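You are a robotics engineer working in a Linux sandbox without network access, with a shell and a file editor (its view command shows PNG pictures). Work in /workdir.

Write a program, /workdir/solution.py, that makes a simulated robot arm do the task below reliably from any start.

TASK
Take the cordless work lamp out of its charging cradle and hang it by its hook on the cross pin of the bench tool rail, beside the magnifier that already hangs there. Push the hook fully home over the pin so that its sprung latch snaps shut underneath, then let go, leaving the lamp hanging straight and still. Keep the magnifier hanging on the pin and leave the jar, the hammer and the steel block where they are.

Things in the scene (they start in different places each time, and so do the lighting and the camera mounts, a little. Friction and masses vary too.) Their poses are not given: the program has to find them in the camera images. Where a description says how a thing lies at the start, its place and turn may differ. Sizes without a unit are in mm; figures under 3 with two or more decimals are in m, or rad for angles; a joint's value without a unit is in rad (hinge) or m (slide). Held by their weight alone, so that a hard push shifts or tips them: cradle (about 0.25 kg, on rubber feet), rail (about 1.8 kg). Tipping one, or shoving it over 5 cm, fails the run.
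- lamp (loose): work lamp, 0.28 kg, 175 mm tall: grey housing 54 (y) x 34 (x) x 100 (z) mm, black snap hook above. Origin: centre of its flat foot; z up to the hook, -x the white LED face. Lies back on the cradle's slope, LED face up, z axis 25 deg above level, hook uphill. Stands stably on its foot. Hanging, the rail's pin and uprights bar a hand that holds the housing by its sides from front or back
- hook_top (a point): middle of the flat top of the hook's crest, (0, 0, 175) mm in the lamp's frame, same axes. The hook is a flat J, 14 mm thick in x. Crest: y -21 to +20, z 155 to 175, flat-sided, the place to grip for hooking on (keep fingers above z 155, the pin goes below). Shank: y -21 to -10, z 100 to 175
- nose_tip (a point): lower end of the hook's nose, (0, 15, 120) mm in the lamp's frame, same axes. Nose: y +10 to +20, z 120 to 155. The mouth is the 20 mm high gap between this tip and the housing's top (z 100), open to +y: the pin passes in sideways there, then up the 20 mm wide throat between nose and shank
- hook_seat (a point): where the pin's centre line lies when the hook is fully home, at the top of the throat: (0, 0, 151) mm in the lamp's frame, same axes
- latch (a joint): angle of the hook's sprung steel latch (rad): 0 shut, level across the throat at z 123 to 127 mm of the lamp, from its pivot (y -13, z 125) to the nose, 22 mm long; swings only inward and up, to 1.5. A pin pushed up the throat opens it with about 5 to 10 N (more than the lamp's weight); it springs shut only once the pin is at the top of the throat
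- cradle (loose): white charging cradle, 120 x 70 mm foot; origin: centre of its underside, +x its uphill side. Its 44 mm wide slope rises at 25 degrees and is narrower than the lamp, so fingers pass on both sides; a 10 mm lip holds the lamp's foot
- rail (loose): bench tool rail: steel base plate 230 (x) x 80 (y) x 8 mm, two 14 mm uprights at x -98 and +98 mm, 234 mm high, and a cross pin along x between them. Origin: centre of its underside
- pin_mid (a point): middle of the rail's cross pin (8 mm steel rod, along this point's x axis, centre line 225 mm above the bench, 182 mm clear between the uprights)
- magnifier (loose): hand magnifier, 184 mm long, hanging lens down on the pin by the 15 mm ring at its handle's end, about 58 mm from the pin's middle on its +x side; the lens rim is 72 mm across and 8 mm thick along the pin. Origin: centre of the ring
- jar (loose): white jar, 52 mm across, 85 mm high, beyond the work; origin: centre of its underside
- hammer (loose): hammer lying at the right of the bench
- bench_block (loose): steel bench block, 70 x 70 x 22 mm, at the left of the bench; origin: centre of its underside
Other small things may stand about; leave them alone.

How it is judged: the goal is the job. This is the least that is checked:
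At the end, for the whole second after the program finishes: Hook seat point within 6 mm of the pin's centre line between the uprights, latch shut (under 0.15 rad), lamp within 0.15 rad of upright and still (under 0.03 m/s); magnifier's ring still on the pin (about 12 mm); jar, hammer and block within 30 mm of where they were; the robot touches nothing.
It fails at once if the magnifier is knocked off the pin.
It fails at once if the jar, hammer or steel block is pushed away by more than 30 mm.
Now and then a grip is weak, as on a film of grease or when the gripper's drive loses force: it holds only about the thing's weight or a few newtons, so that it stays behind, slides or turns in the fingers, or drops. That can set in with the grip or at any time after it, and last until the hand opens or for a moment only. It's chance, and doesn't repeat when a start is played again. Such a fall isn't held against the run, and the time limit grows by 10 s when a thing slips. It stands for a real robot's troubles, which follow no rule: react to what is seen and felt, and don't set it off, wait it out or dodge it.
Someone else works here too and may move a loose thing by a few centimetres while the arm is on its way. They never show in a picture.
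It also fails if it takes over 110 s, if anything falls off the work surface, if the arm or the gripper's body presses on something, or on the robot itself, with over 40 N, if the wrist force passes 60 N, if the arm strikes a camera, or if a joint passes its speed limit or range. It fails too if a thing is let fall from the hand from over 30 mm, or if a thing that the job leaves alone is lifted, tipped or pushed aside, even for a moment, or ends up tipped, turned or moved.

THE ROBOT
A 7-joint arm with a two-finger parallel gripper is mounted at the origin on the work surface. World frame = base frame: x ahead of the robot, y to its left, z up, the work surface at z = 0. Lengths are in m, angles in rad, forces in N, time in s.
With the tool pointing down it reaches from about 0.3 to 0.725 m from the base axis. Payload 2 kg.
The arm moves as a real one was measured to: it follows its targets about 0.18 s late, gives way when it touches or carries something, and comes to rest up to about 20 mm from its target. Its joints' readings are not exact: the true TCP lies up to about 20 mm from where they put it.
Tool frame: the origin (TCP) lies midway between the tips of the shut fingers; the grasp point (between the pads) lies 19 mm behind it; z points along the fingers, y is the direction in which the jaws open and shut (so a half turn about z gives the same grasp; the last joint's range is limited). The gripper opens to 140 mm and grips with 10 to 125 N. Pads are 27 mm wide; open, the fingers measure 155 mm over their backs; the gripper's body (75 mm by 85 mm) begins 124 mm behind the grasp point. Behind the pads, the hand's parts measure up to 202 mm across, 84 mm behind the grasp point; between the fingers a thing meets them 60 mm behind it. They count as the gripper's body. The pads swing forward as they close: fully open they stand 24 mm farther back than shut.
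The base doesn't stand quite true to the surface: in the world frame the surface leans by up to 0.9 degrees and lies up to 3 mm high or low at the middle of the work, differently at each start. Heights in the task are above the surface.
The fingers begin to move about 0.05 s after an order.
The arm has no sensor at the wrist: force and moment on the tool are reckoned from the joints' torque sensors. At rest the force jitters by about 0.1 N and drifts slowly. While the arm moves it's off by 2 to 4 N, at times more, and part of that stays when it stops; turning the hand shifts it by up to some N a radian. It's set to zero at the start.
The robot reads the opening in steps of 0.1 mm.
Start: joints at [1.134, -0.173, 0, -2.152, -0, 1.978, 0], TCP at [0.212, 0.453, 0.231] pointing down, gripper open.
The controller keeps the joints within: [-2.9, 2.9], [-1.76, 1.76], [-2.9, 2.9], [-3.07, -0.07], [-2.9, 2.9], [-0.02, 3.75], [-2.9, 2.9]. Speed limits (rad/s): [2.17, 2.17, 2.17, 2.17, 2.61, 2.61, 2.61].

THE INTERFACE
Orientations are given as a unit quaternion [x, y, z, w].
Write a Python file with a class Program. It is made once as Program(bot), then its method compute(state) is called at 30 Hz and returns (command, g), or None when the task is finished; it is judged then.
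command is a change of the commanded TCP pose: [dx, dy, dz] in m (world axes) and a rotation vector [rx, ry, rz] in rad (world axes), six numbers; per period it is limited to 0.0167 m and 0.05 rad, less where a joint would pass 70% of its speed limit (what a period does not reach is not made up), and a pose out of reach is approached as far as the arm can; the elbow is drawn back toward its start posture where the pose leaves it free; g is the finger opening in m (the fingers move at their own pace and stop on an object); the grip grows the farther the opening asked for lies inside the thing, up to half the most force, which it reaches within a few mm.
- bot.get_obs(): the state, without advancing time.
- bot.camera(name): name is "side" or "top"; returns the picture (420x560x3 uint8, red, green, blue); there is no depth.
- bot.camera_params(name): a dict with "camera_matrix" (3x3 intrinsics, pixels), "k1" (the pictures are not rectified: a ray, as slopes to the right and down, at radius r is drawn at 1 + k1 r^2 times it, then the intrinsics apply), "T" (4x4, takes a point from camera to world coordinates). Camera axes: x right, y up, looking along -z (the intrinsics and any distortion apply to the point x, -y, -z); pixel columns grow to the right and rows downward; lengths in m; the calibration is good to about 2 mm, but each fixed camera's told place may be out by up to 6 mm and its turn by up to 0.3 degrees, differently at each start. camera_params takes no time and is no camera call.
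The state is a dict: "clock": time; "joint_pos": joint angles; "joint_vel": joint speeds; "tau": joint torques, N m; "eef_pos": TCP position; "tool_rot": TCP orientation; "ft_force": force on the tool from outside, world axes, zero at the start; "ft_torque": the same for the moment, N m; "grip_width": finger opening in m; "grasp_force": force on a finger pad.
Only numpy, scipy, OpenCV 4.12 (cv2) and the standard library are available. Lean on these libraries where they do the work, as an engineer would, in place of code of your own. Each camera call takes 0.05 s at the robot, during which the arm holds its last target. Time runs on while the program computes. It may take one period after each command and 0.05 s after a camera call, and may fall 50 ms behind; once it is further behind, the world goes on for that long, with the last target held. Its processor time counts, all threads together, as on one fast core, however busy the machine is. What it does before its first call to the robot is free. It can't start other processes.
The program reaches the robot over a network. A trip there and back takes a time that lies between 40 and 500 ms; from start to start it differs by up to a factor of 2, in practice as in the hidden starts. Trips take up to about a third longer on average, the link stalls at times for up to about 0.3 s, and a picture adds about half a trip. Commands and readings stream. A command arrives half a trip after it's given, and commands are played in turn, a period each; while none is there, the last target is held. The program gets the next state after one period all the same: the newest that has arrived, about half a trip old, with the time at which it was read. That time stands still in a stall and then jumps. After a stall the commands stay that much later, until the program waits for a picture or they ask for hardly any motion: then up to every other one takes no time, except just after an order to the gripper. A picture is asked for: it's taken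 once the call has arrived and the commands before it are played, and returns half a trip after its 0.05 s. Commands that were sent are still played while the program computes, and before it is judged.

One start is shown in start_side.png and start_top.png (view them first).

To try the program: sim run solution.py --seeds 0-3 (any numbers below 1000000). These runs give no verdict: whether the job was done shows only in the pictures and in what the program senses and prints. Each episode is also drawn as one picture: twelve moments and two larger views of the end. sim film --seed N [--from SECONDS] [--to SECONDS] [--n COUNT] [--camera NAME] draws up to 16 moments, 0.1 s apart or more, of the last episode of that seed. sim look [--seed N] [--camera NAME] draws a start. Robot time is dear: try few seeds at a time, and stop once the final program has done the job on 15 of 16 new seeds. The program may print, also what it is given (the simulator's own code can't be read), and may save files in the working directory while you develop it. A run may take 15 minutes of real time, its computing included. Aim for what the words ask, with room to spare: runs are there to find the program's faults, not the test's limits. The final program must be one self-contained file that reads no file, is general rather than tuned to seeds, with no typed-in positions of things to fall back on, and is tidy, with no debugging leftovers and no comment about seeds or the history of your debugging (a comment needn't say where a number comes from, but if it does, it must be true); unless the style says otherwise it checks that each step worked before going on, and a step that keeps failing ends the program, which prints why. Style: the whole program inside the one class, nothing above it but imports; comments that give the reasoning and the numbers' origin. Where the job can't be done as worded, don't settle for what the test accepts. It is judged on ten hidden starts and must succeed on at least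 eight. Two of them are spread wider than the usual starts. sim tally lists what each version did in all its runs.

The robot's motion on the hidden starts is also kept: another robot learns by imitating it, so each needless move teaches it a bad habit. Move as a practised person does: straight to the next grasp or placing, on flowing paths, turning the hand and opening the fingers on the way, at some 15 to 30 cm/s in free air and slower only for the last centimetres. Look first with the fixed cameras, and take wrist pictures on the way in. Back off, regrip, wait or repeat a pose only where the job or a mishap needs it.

View /workdir/start_side.png

View /workdir/start_top.png

```bash
cd /workdir; ls -la; sim --help; sim run --help; sim look --help; sim film --help; nproc; python3 -V
```

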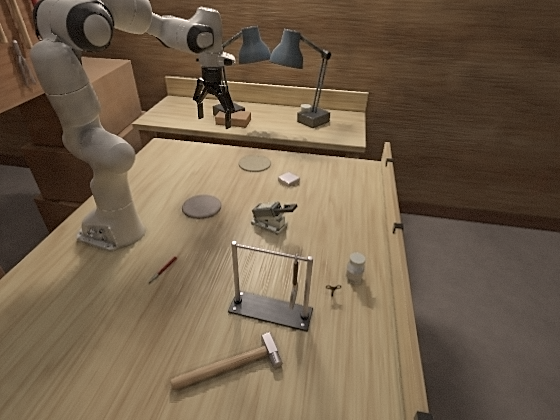

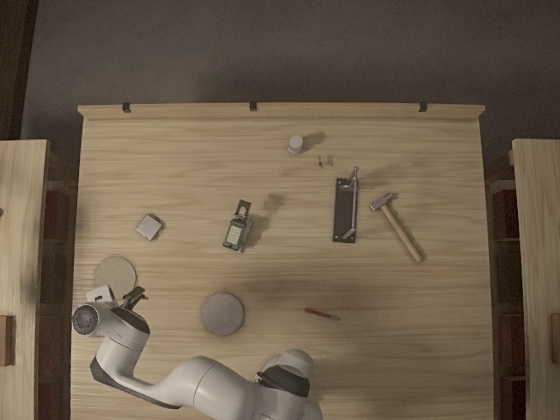

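```text
total 632
drwxr-xr-x  3 agent agent   4096 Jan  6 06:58 .
drwxr-xr-x 23 root  root    4096 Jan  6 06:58 ..
drwxr-xr-x  2 agent agent   4096 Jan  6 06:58 pics
-rw-r--r--  1 agent agent 335324 Jan  1  1970 start_side.png
-rw-r--r--  1 agent agent 298826 Jan  1  1970 start_top.png
usage: sim [-h] {run,look,film,tally} ...

positional arguments:
  {run,look,film,tally}

options:
  -h, --help            show this help message and exit
usage: sim run [-h] [--seeds SEEDS] [--film] program

positional arguments:
  program

options:
  -h, --help     show this help message and exit
  --seeds SEEDS
  --film
usage: sim look [-h] [--seed SEED] [--camera CAMERA]

options:
  -h, --help       show this help message and exit
  --seed SEED
  --camera CAMERA
usage: sim film [-h] [--seed SEED] [--from START] [--to STOP] [--n N]
                [--camera CAMERA]

options:
  -h, --help       show this help message and exit
  --seed SEED
  --from START
  --to STOP
  --n N
  --camera CAMERA
4
Python 3.13.15
```

```bash
cd /workdir; mkdir -p data; cat > probe.py <<'E'
import numpy as np, cv2, time, pickle, os
class Program:
    def __init__(s,bot):
        s.bot=bot
        d={}
        for c in ('side','top'):
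            d[c]=[bot.camera(c) for i in range(2)]; d[c+'_p']=bot.camera_params(c)
        d['obs']=bot.get_obs()
        print(d['side_p'],d['top_p'],d['obs'])
        n=len(os.listdir('data'))
        pickle.dump(d,open('data/start_%d.pkl'%time.time_ns(),'wb'))
    def compute(s,st):
        return None
E
sim run probe.py --seeds 0-1; ls data pics; python3 -c "
import cv2
for c,b in (('side',(200,180,400,400)),('top',(200,120,440,280))):
    im=cv2.imread(f'start_{c}.png')[b[1]:b[3],b[0]:b[2]]
    cv2.imwrite(f'/tmp/{c}.png',cv2.resize(im,None,fx=5,fy=5,interpolation=cv2.INTER_CUBIC))
"; pip list 2>/dev/null
```

View /tmp/side.png

View /tmp/top.png

```text
seed 0: ran (2.63 s)
  peaks (forces smoothed over 0.04 s; joint_speed as a share of its limit): {'wrist_N': 0.04, 'joint_speed': 0.0}
  printed:
    {'camera_matrix': array([[361.26456156,   0.        , 278.68118709],
           [  0.        , 361.26456156, 210.92615883],
           [  0.        ,   0.        ,   1.        ]]), 'k1': 0.02369361143256438, 'T': array([[ 0.98952625, -0.07666552,  0.12231192,  0.70150695],
           [ 0.14394065,  0.58803695, -0.79592313, -0.89714166],
           [-0.01090407,  0.80519249,  0.59291328,  0.83423374],
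           [ 0.        ,  0.        ,  0.        ,  1.        ]])} {'camera_matrix': array([[518.30043106,   0.        , 279.07746439],
           [  0.        , 518.30043106, 207.62433474],
           [  0.        ,   0.        ,   1.        ]]), 'k1': -0.16776021413244457, 'T': array([[ 0.01092651,  0.98532047, -0.17036483,  0.26995059],
           [-0.99991596,  0.00957764, -0.00873743,  0.00730918],
           [-0.00697747,  0.17044598,  0.98534232,  1.81377672],
           [ 0.        ,  0.        ,  0.        ,  1.        ]])} {'clock': 1.2333, 'joint_pos': array([ 1.13399797e+00, -1.68618569e-01, -1.16371090e-06, -2.15120001e+00,
           -1.73259695e-07,  1.97851128e+00,  4.31560523e-07]), 'joint_vel': array([ 0.00178079,  0.00085889,  0.00111226,  0.0009867 , -0.00201025,
           -0.00102009, -0.00039073]), 'tau': array([-1.34206296e-02, -2.65529399e+01, -2.28014537e-01,  2.42187138e+01,
            6.83215360e-01,  2.64402657e+00, -3.49346120e-02]), 'eef_pos': array([0.2114323 , 0.45286545, 0.22905151]), 'tool_rot': array([ 0.84351528,  0.53710132, -0.00171663,  0.00109303]), 'ft_force': array([ 0.0714105 , -0.24123704, -0.09827403]), 'ft_torque': array([-0.03490736, -0.0133108 ,  0.00781418]), 'grasp_force': 0.0, 'grip_width': 0.139932}
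seed 1: ran (3.31 s)
  peaks (forces smoothed over 0.04 s; joint_speed as a share of its limit): {'wrist_N': 0.05, 'joint_speed': 0.0}
  printed:
    {'camera_matrix': array([[361.26456156,   0.        , 278.68118709],
           [  0.        , 361.26456156, 210.92615883],
           [  0.        ,   0.        ,   1.        ]]), 'k1': 0.02369361143256438, 'T': array([[ 0.98361655, -0.0896332 ,  0.1564109 ,  0.72813102],
           [ 0.17926576,  0.57793249, -0.79615189, -0.89202396],
           [-0.0190333 ,  0.81114729,  0.58453212,  0.83371557],
           [ 0.        ,  0.        ,  0.        ,  1.        ]])} {'camera_matrix': array([[518.30043106,   0.        , 279.07746439],
           [  0.        , 518.30043106, 207.62433474],
           [  0.        ,   0.        ,   1.        ]]), 'k1': -0.16776021413244457, 'T': array([[ 0.01436583,  0.9865736 , -0.16268419,  0.29112632],
           [-0.99973015,  0.01714246,  0.01567665,  0.04460218],
           [ 0.01825498,  0.16241508,  0.98655365,  1.79636391],
           [ 0.        ,  0.        ,  0.        ,  1.        ]])} {'clock': 1.8583, 'joint_pos': array([ 1.13399911e+00, -1.68586661e-01,  1.40222710e-06, -2.15119617e+00,
            1.57575526e-06,  1.97852108e+00,  2.83218324e-07]), 'joint_vel': array([-4.10283977e-04,  1.57663273e-03, -6.55140589e-04, -9.05808895e-05,
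            4.58423261e-03, -1.37528253e-05,  6.73940979e-04]), 'tau': array([-3.89206161e-01, -2.60881437e+01, -6.42419193e-01,  2.41610523e+01,
            6.39326213e-01,  2.60778442e+00, -2.31724962e-02]), 'eef_pos': array([0.21143097, 0.45286803, 0.22903823]), 'tool_rot': array([ 0.84351443,  0.53710262, -0.00172465,  0.00109745]), 'ft_force': array([-0.15999098,  0.0601367 ,  0.08739104]), 'ft_torque': array([0.00733656, 0.00289823, 0.01206654]), 'grasp_force': 0.0, 'grip_width': 0.139932}
2 run
data:
start_1799218708543644770.pkl
start_1799218708951130617.pkl

pics:
```

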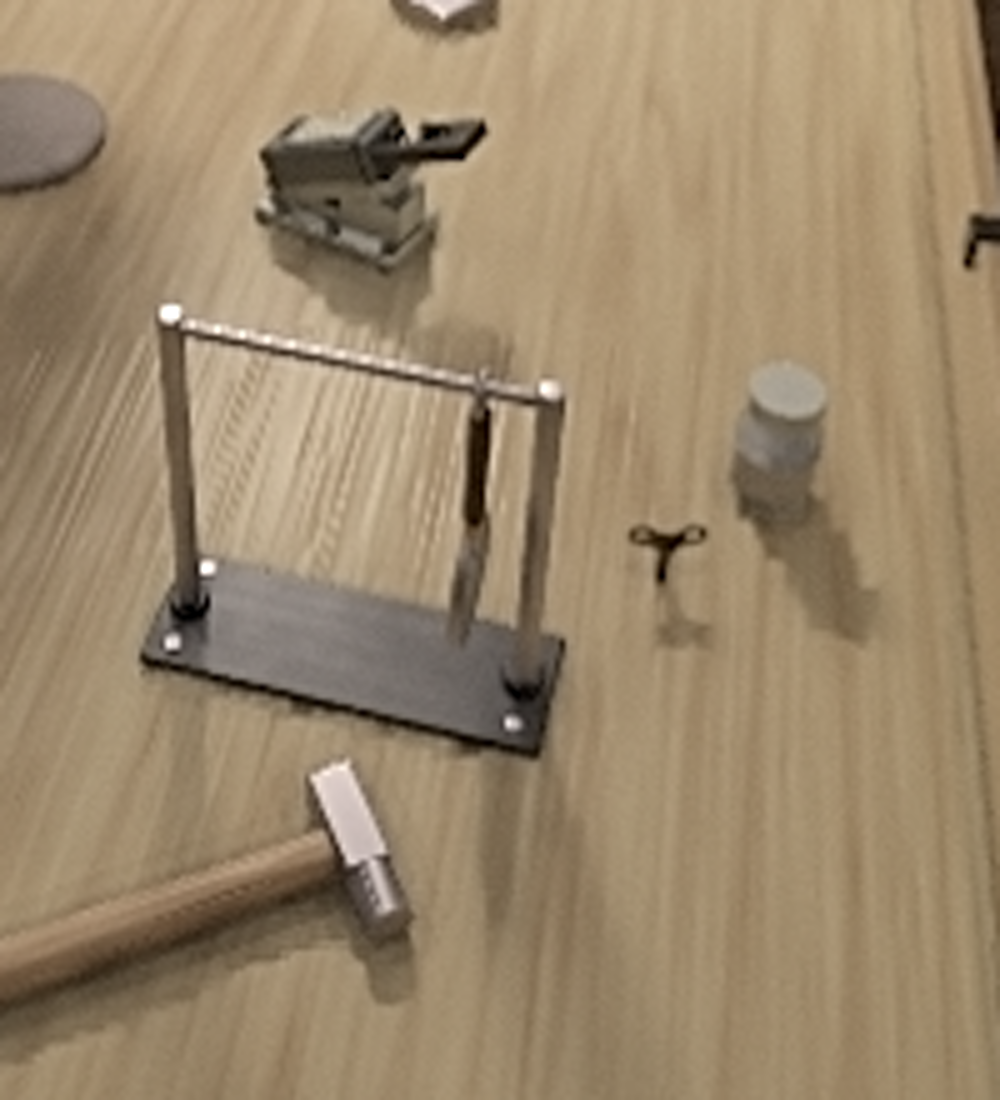

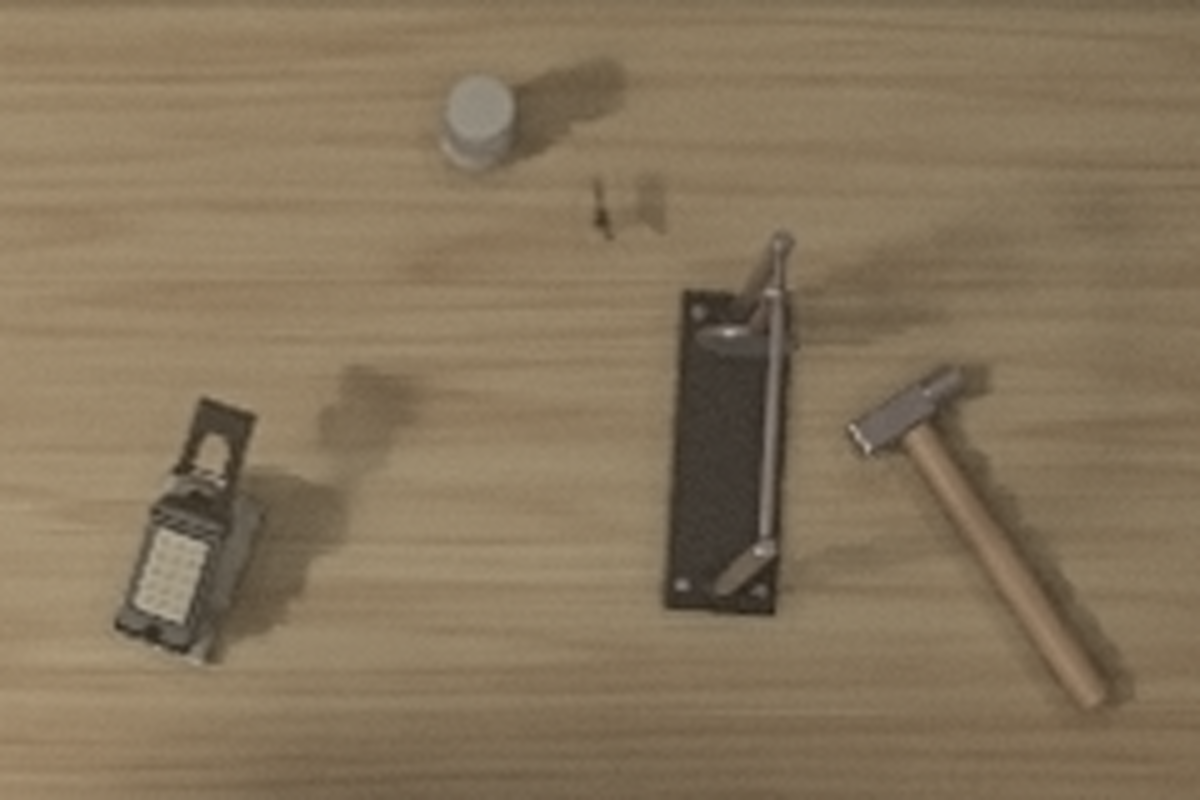

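```bash
cd /workdir; rm data/*; sed -i '/print(d/d' probe.py; sed -i 's/for i in range(2)/for i in range(1)/' probe.py; for s in $(seq 0 13); do sim run probe.py --seeds $s | head -1; mv data/start_1*[0-9][0-9][0-9][0-9].pkl data/s$s.pkl; done; sim look --seed 3; sim look --seed 3 --camera foo; ls -la pics; python3 -c "
import cv2,pickle,numpy as np
D=[pickle.load(open(f'data/s{i}.pkl','rb')) for i in range(12)]
for c,b in (('side',(130,130,450,420)),('top',(140,90,460,330))):
    ims=[cv2.resize(d[c][0][b[1]:b[3],b[0]:b[2],::-1],None,fx=1.5,fy=1.5) for d in D]
    cv2.imwrite(f'/tmp/{c}.png',np.vstack([np.hstack(ims[i:i+4]) for i in (0,4,8)]))
"; python3 -c "import matplotlib" ; python3 -c "import scipy,numpy;print(scipy.__version__,numpy.__version__)"
```

View /tmp/side.png

View /tmp/top.png

```text
seed 0: ran (1.97 s)
seed 1: ran (2.3 s)
seed 2: ran (2.16 s)
seed 3: ran (2.11 s)
seed 4: ran (2.41 s)
seed 5: ran (1.99 s)
seed 6: ran (2.33 s)
seed 7: ran (2.15 s)
seed 8: ran (2.0 s)
seed 9: ran (2.24 s)
seed 10: ran (2.11 s)
seed 11: ran (2.41 s)
seed 12: ran (2.18 s)
seed 13: ran (2.28 s)
picture: /workdir/pics/look_1.png
total 340
drwxr-xr-x 2 agent agent   4096 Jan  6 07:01 .
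drwxr-xr-x 4 agent agent   4096 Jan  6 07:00 ..
-rw-r--r-- 1 agent agent 339277 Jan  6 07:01 look_1.png
1.16.1 2.3.5
refused: cameras: side, top
Traceback (most recent call last):
  File "<string>", line 1, in <module>
    import matplotlib
ModuleNotFoundError: No module named 'matplotlib'
```

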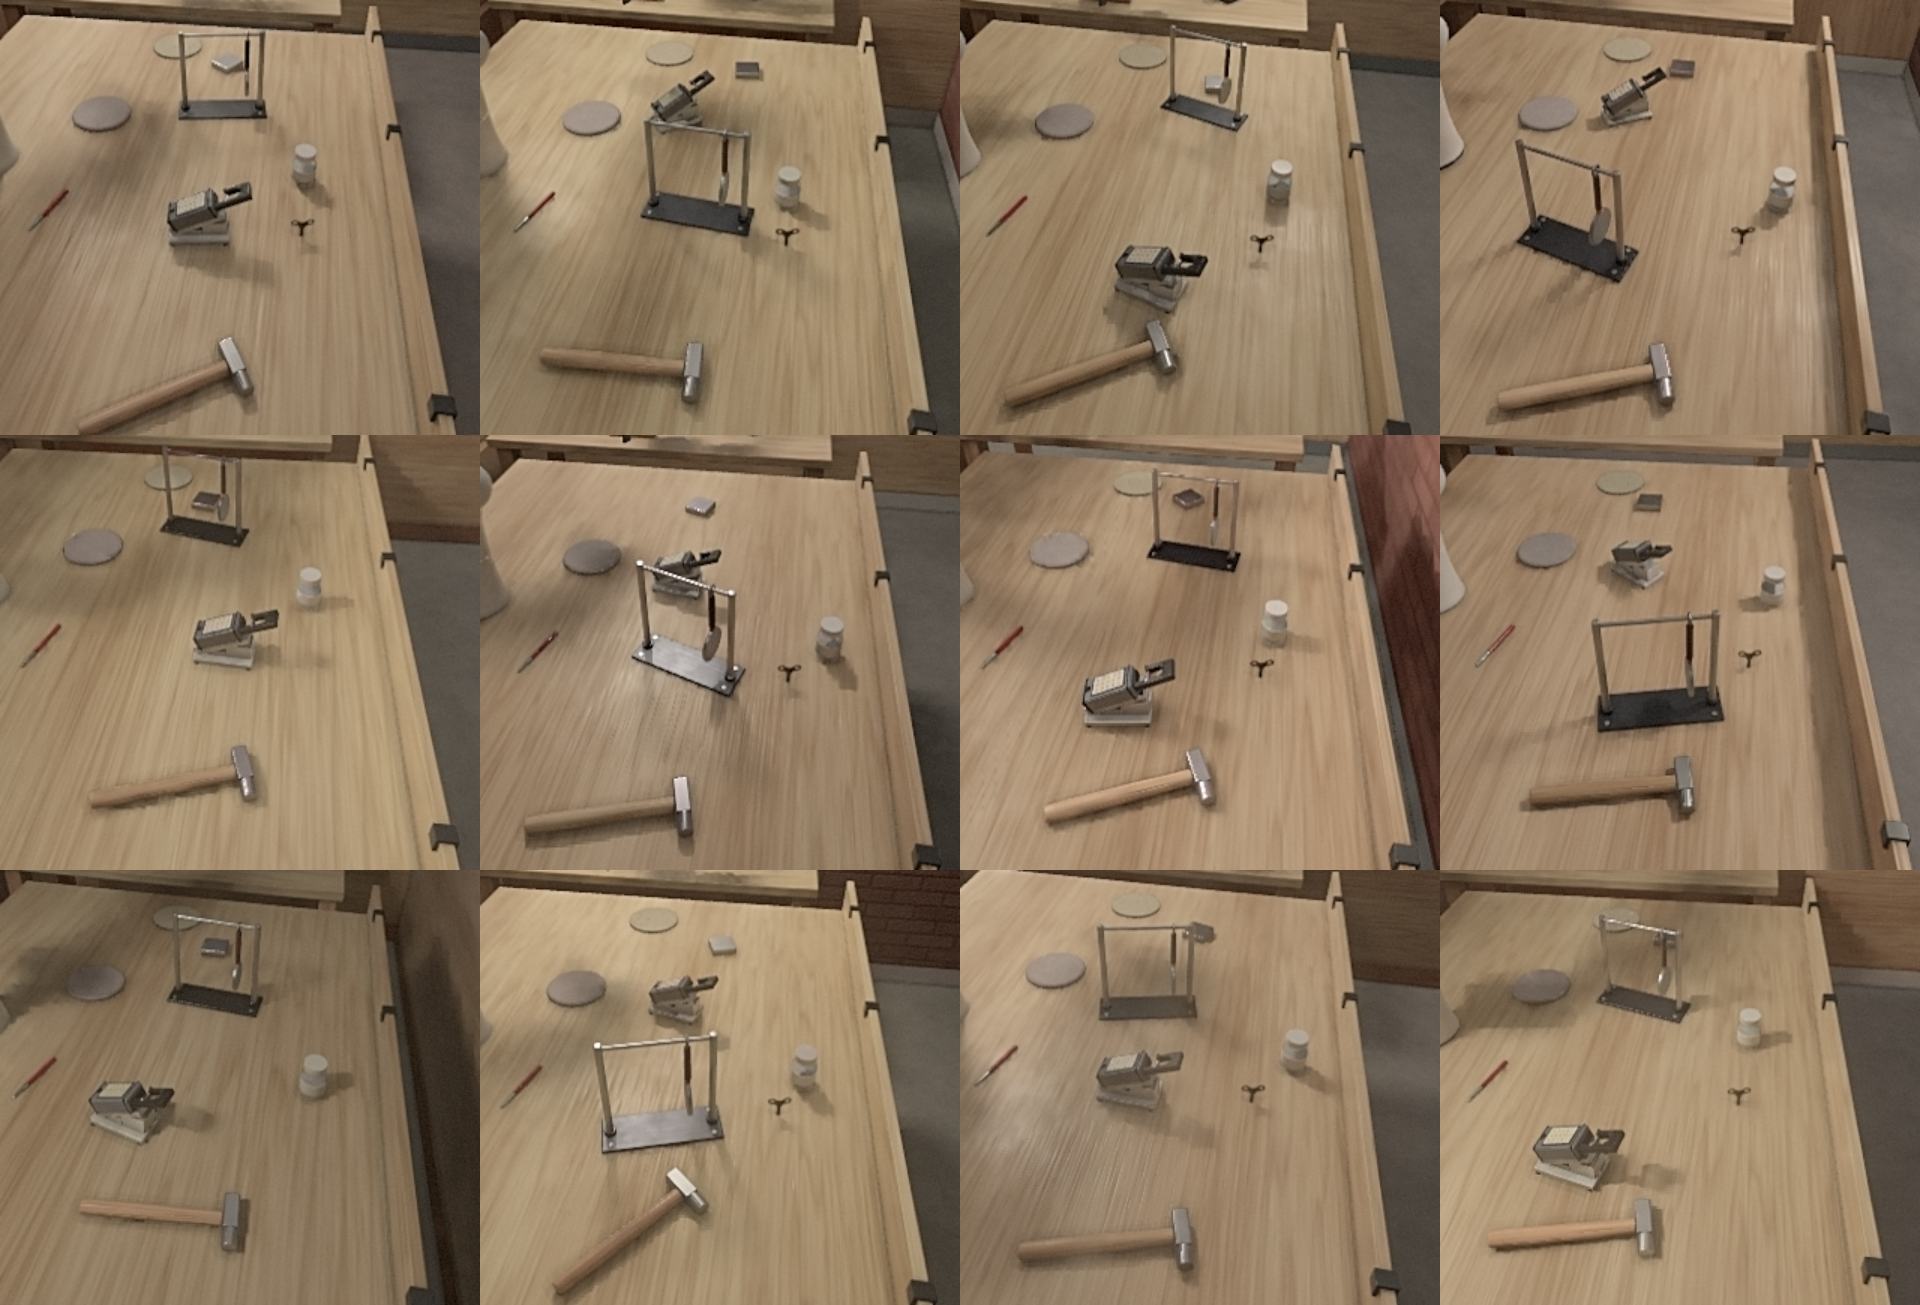

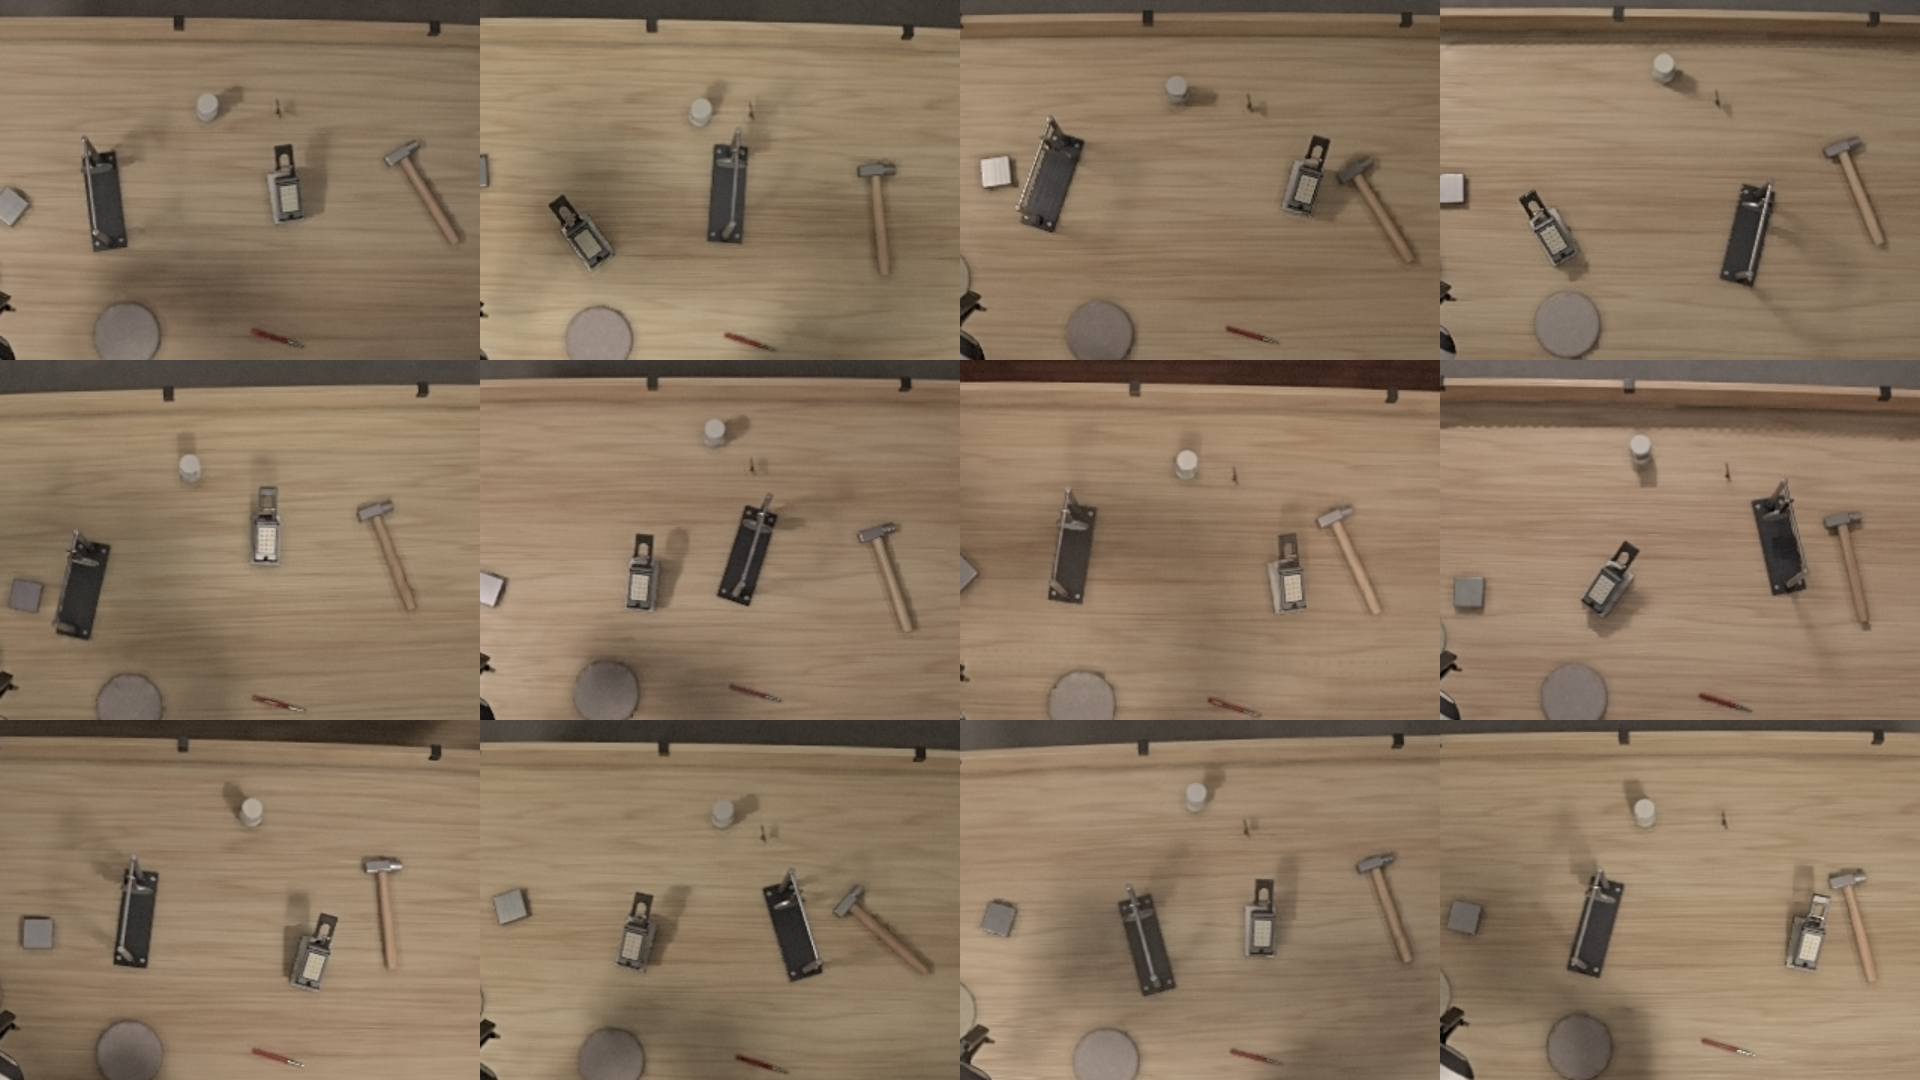

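```bash
cd /workdir; cat > vz.py <<'E'
import cv2,pickle,numpy as np
def load(i): return pickle.load(open(f'data/s{i}.pkl','rb'))
def crop(im,c,r,z): 
    return cv2.resize(cv2.getRectSubPix(im,(2*r,2*r),(c[0]-.5,c[1]-.5)),None,fx=z,fy=z,interpolation=cv2.INTER_CUBIC)
def sheet(ims,n,name='/tmp/a.png'):
    ims=[cv2.cvtColor(i,cv2.COLOR_GRAY2RGB) if i.ndim==2 else i for i in ims]
    while len(ims)%n: ims.append(ims[0]*0)
    cv2.imwrite(name,np.vstack([np.hstack(ims[i:i+n]) for i in range(0,len(ims),n)])[...,::-1])
E
python3 -c "
from vz import *
ims=[]
for i,s,t in ((6,(242,302),(359,232)),(2,(262,311),(372,207)),(11,(222,318),(386,232)),(4,(286,266),(317,200))):
    d=load(i); ims+=[crop(d['side'][0],s,40,6),crop(d['top'][0],t,40,6)]
sheet(ims,4)
ims=[]
for i in (1,5,9,8):
    d=load(i)
    for c,p in (('side',(280,250)),('top',(290,210))):
        im=d[c][0].astype(float); ch=np.log((im[...,0]+4)/(im[...,2]+4))
        ims.append(crop(np.clip(ch*350,0,255).astype(np.uint8),p,120,2))
sheet(ims,4,'/tmp/b.png')
"
```

View /tmp/a.png

View /tmp/b.png

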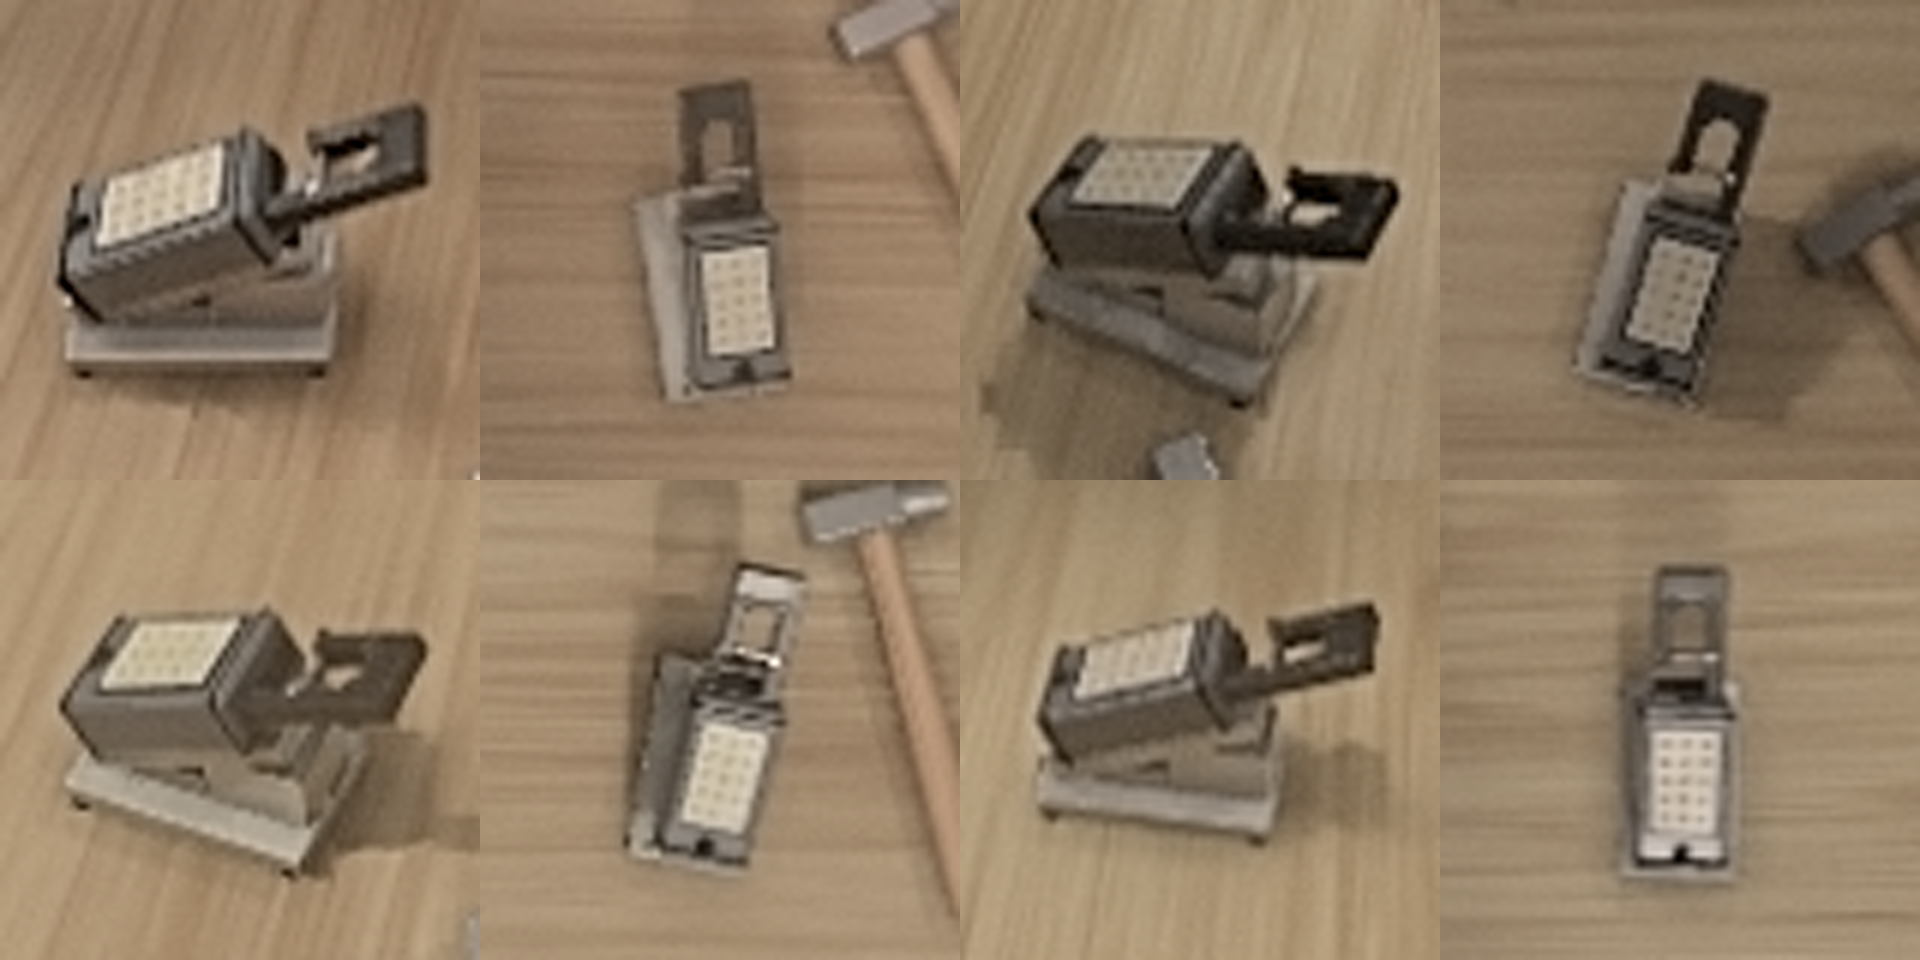

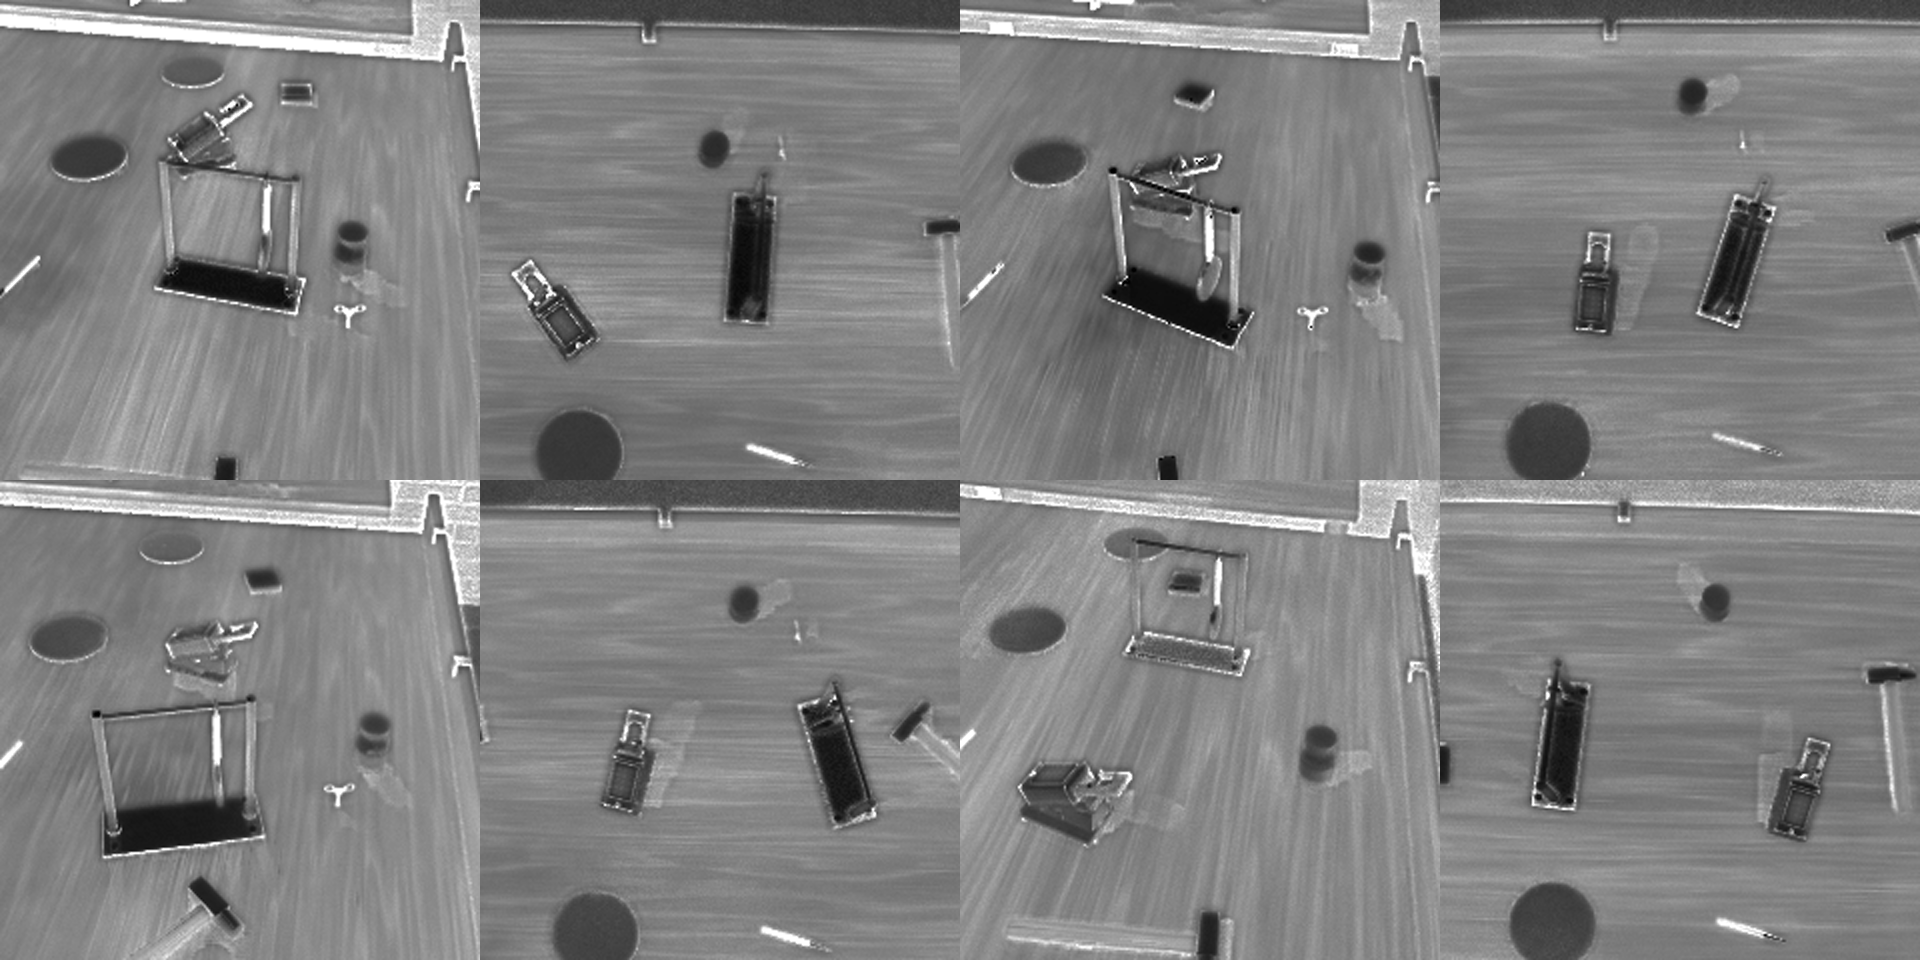

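```bash
cd /workdir; cat > kin.py <<'E'
import numpy as np
from scipy.spatial.transform import Rotation as Ro
DH=[(0,.333,0),(0,0,-np.pi/2),(0,.316,np.pi/2),(.0825,0,np.pi/2),(-.0825,.384,-np.pi/2),(0,0,np.pi/2),(.088,0,np.pi/2)]
LO=np.array([-2.9,-1.76,-2.9,-3.07,-2.9,-.02,-2.9]);HI=np.array([2.9,1.76,2.9,-.07,2.9,3.75,2.9])
Q0=np.array([1.134, -0.173, 0, -2.152, -0, 1.978, 0])
def frames(q):
    T=np.eye(4);F=[]
    for (a,d,al),t in zip(DH,q):
        c,s,ca,sa=np.cos(t),np.sin(t),np.cos(al),np.sin(al)
        T=T@np.array([[c,-s,0,a],[s*ca,c*ca,-sa,-d*sa],[s*sa,c*sa,ca,d*ca],[0,0,0,1]]);F.append(T)
    return F
q=np.array([ 1.13399797e+00, -1.68618569e-01, -1.16371090e-06, -2.15120001e+00,-1.73259695e-07,  1.97851128e+00,  4.31560523e-07])
T=np.eye(4);T[:3,3]=[0.2114323 , 0.45286545, 0.22905151];T[:3,:3]=Ro.from_quat([ 0.84351528,  0.53710132, -0.00171663,  0.00109303]).as_matrix()
TOOL=np.linalg.inv(frames(q)[-1])@T
def fk(q): return frames(q)[-1]@TOOL
def ik(T,q=Q0,n=150):
    q=q.copy()
    for i in range(n):
        F=frames(q);E=F[-1]@TOOL
        e=np.r_[T[:3,3]-E[:3,3],Ro.from_matrix(T[:3,:3]@E[:3,:3].T).as_rotvec()]
        J=np.array([np.r_[np.cross(f[:3,2],E[:3,3]-f[:3,3]),f[:3,2]] for f in F]).T
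        Jp=J.T@np.linalg.inv(J@J.T+1e-4*np.eye(6))
        d=Jp@e+(np.eye(7)-Jp@J)@(Q0-q)*.1*(i<n-20)
        d*=min(1,.15/abs(d).max())
        q=np.clip(q+d,LO,HI)
    return q,np.linalg.norm(e)
def pose(p,yaw,tilt):
    T=np.eye(4);T[:3,:3]=Ro.from_euler('ZY',[yaw,-tilt],degrees=True).as_matrix()@np.diag([1,-1,-1]);T[:3,3]=p;return T
if __name__=='__main__':
    np.set_printoptions(precision=2,suppress=True,linewidth=150);print(TOOL.round(4))
    print('pick')
    for p,yaw in (((.55,.1,.1),0),((.6,-.3,.1),-20),((.65,-.1,.1),0),((.56,.35,.1),35),((.6,.15,.1),-35),((.68,-.3,.1),-20)):
        for t in (0,-10,-20,-30):
            print(p,yaw,t,*ik(pose(p,yaw,t)))
    print('hang')
    for p,yaw in (((.55,.3,.23),-20),((.45,.3,.23),-15),((.45,-.2,.23),-15),((.57,-.3,.23),15),((.45,.1,.23),15),((.5,-.1,.27),-20),((.42,-.25,.27),20)):
        for t in (35,45,55,65):
            print(p,yaw,t,*ik(pose(p,yaw,t)))
E
python3 kin.py
```

```text
[[ 1.    0.    0.    0.  ]
 [-0.    1.    0.    0.  ]
 [-0.   -0.    1.    0.35]
 [ 0.    0.    0.    1.  ]]
pick
(0.55, 0.1, 0.1) 0 0 [ 0.64  0.15 -0.47 -2.14  0.09  2.27  0.12] 1.5570499812558438e-16
(0.55, 0.1, 0.1) 0 -10 [ 0.55  0.32 -0.42 -1.88  0.17  1.99  0.06] 2.6077931933436113e-16
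(0.55, 0.1, 0.1) 0 -20 [ 0.44  0.51 -0.35 -1.6   0.2   1.72  0.03] 1.121297706225385e-16
(0.55, 0.1, 0.1) 0 -30 [ 0.31  0.73 -0.26 -1.24  0.21  1.43  0.04] 2.1585528197120058e-16
(0.6, -0.3, 0.1) -20 0 [-0.03  0.51 -0.52 -1.66  0.28  2.09 -0.28] 2.6533543794075485e-16
(0.6, -0.3, 0.1) -20 -10 [-0.16  0.7  -0.42 -1.3   0.24  1.77 -0.23] 1.9433120296092568e-16
(0.6, -0.3, 0.1) -20 -20 [-0.38  1.1  -0.21 -0.55  0.14  1.29 -0.14] 4.254159961498109e-11
(0.6, -0.3, 0.1) -20 -30 [-0.42  1.23 -0.07 -0.35  0.01  1.07 -0.11] 0.05607852664399242
(0.65, -0.1, 0.1) 0 0 [ 0.23  0.45 -0.44 -1.73  0.22  2.13 -0.29] 3.656625386179542e-16
(0.65, -0.1, 0.1) 0 -10 [ 0.13  0.64 -0.37 -1.39  0.19  1.82 -0.25] 5.973206867466115e-17
(0.65, -0.1, 0.1) 0 -20 [-0.01  0.93 -0.24 -0.87  0.13  1.43 -0.19] 2.395417429089096e-16
(0.65, -0.1, 0.1) 0 -30 [-0.09  1.12 -0.1  -0.54  0.02  1.15 -0.15] 0.04345082101069768
(0.56, 0.35, 0.1) 35 0 [ 0.74  0.43 -0.21 -1.72  0.1   2.14 -0.12] 2.000844073337033e-16
(0.56, 0.35, 0.1) 35 -10 [ 0.69  0.62 -0.17 -1.37  0.09  1.82 -0.1 ] 2.100225353786975e-16
(0.56, 0.35, 0.1) 35 -20 [ 0.62  0.95 -0.11 -0.81  0.06  1.41 -0.07] 1.2726957889861254e-16
(0.56, 0.35, 0.1) 35 -30 [ 0.58  1.2  -0.04 -0.4   0.01  1.08 -0.05] 0.047478499328178506
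(0.6, 0.15, 0.1) -35 0 [ 0.68  0.33 -0.47 -1.9   0.18  2.19  0.74] 3.4570712595184674e-16
(0.6, 0.15, 0.1) -35 -10 [ 0.54  0.45 -0.41 -1.7   0.32  1.97  0.61] 2.254191559179948e-16
(0.6, 0.15, 0.1) -35 -20 [ 0.38  0.59 -0.33 -1.47  0.41  1.73  0.56] 4.739999350595915e-17
(0.6, 0.15, 0.1) -35 -30 [ 0.21  0.77 -0.23 -1.18  0.46  1.49  0.55] 2.2038061665321373e-16
(0.68, -0.3, 0.1) -20 0 [-0.16  0.74 -0.38 -1.24  0.27  1.94 -0.19] 2.997663509636299e-16
(0.68, -0.3, 0.1) -20 -10 [-0.39  1.07 -0.06 -0.59  0.04  1.49 -0.07] 0.00895039884466638
(0.68, -0.3, 0.1) -20 -20 [-0.4   1.23 -0.02 -0.32  0.    1.23 -0.06] 0.0672947131867193
(0.68, -0.3, 0.1) -20 -30 [-0.39  1.16 -0.04 -0.5   0.01  1.16 -0.07] 0.12635440065382425
hang
(0.55, 0.3, 0.23) -20 35 [ 0.89 -0.05 -0.17 -2.18 -0.76  2.31  1.54] 4.510904513658419e-16
(0.55, 0.3, 0.23) -20 45 [ 0.92 -0.05 -0.14 -2.25 -1.03  2.29  1.81] 7.821364005156869e-17
(0.55, 0.3, 0.23) -20 55 [ 0.98 -0.03 -0.12 -2.3  -1.26  2.21  2.06] 1.8383998764886195e-16
(0.55, 0.3, 0.23) -20 65 [ 1.05  0.03 -0.12 -2.33 -1.44  2.08  2.27] 2.3967932206959853e-16
(0.45, 0.3, 0.23) -15 35 [ 0.74 -0.29  0.1  -2.45 -0.72  2.31  1.56] 2.2927626783701936e-16
(0.45, 0.3, 0.23) -15 45 [ 0.8  -0.29  0.13 -2.51 -0.98  2.28  1.83] 2.7975872698117857e-16
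(0.45, 0.3, 0.23) -15 55 [ 0.92 -0.25  0.11 -2.55 -1.21  2.18  2.09] 2.7930499033752835e-16
(0.45, 0.3, 0.23) -15 65 [ 1.04 -0.18  0.08 -2.57 -1.38  2.02  2.31] 1.4548396172530987e-16
(0.45, -0.2, 0.23) -15 35 [-0.1  -0.74 -0.45 -2.88 -0.4   2.77  0.05] 1.797545120197715e-16
(0.45, -0.2, 0.23) -15 45 [-0.24 -0.76 -0.34 -3.06 -0.15  3.09 -0.17] 1.5474564844475433e-16
(0.45, -0.2, 0.23) -15 55 [-0.15 -0.78 -0.44 -3.07  0.03  3.42 -0.4 ] 0.17787090219343016
(0.45, -0.2, 0.23) -15 65 [ 0.14 -0.62 -0.87 -3.07 -0.15  3.75 -0.46] 0.1419380426653466
(0.57, -0.3, 0.23) 15 35 [ 0.9  -0.65 -1.46 -2.23 -0.29  2.54 -0.72] 3.33653505773649e-16
(0.57, -0.3, 0.23) 15 45 [ 0.83 -0.79 -1.48 -2.35 -0.3   2.71 -0.82] 5.697266738860843e-16
(0.57, -0.3, 0.23) 15 55 [ 0.8  -0.98 -1.54 -2.43 -0.35  2.85 -0.91] 4.946143133555644e-16
(0.57, -0.3, 0.23) 15 65 [ 0.79 -1.19 -1.63 -2.49 -0.42  2.95 -1.02] 2.515786451615067e-16
(0.45, 0.1, 0.23) 15 35 [ 0.34 -0.85 -0.19 -2.98 -0.23  2.74  0.09] 6.817498431729841e-17
(0.45, 0.1, 0.23) 15 45 [ 0.26 -0.94 -0.14 -3.07 -0.16  3.01  0.02] 0.11864825751966555
(0.45, 0.1, 0.23) 15 55 [ 0.08 -1.76 -0.49 -3.07 -0.51  2.62  0.03] 0.5251733642367659
(0.45, 0.1, 0.23) 15 65 [-2.9  -1.55 -1.02 -3.07  1.35 -0.02 -0.9 ] 0.5273155023887837
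(0.5, -0.1, 0.27) -20 35 [ 0.05 -0.69 -0.22 -2.75 -0.52  2.64  0.57] 4.504264596184157e-16
(0.5, -0.1, 0.27) -20 45 [-0.29 -0.76  0.12 -2.95 -0.28  2.96  0.43] 1.9370328239381326e-16
(0.5, -0.1, 0.27) -20 55 [-0.4  -0.77  0.43 -3.07  0.28  3.3   0.12] 0.04076320828850883
(0.5, -0.1, 0.27) -20 65 [-0.08 -0.47  0.32 -3.07  0.69  3.75 -0.18] 0.06877360246322406
(0.42, -0.25, 0.27) 20 35 [ 0.26 -0.92 -0.99 -2.54 -0.31  2.3  -0.82] 3.0939192269559026e-16
(0.42, -0.25, 0.27) 20 45 [ 0.22 -1.03 -1.08 -2.63 -0.27  2.41 -0.94] 1.8482044234458443e-16
(0.42, -0.25, 0.27) 20 55 [ 0.19 -1.15 -1.21 -2.71 -0.23  2.51 -1.09] 2.8030014166019856e-16
(0.42, -0.25, 0.27) 20 65 [ 0.18 -1.27 -1.35 -2.76 -0.19  2.57 -1.24] 4.485709669030547e-16
```

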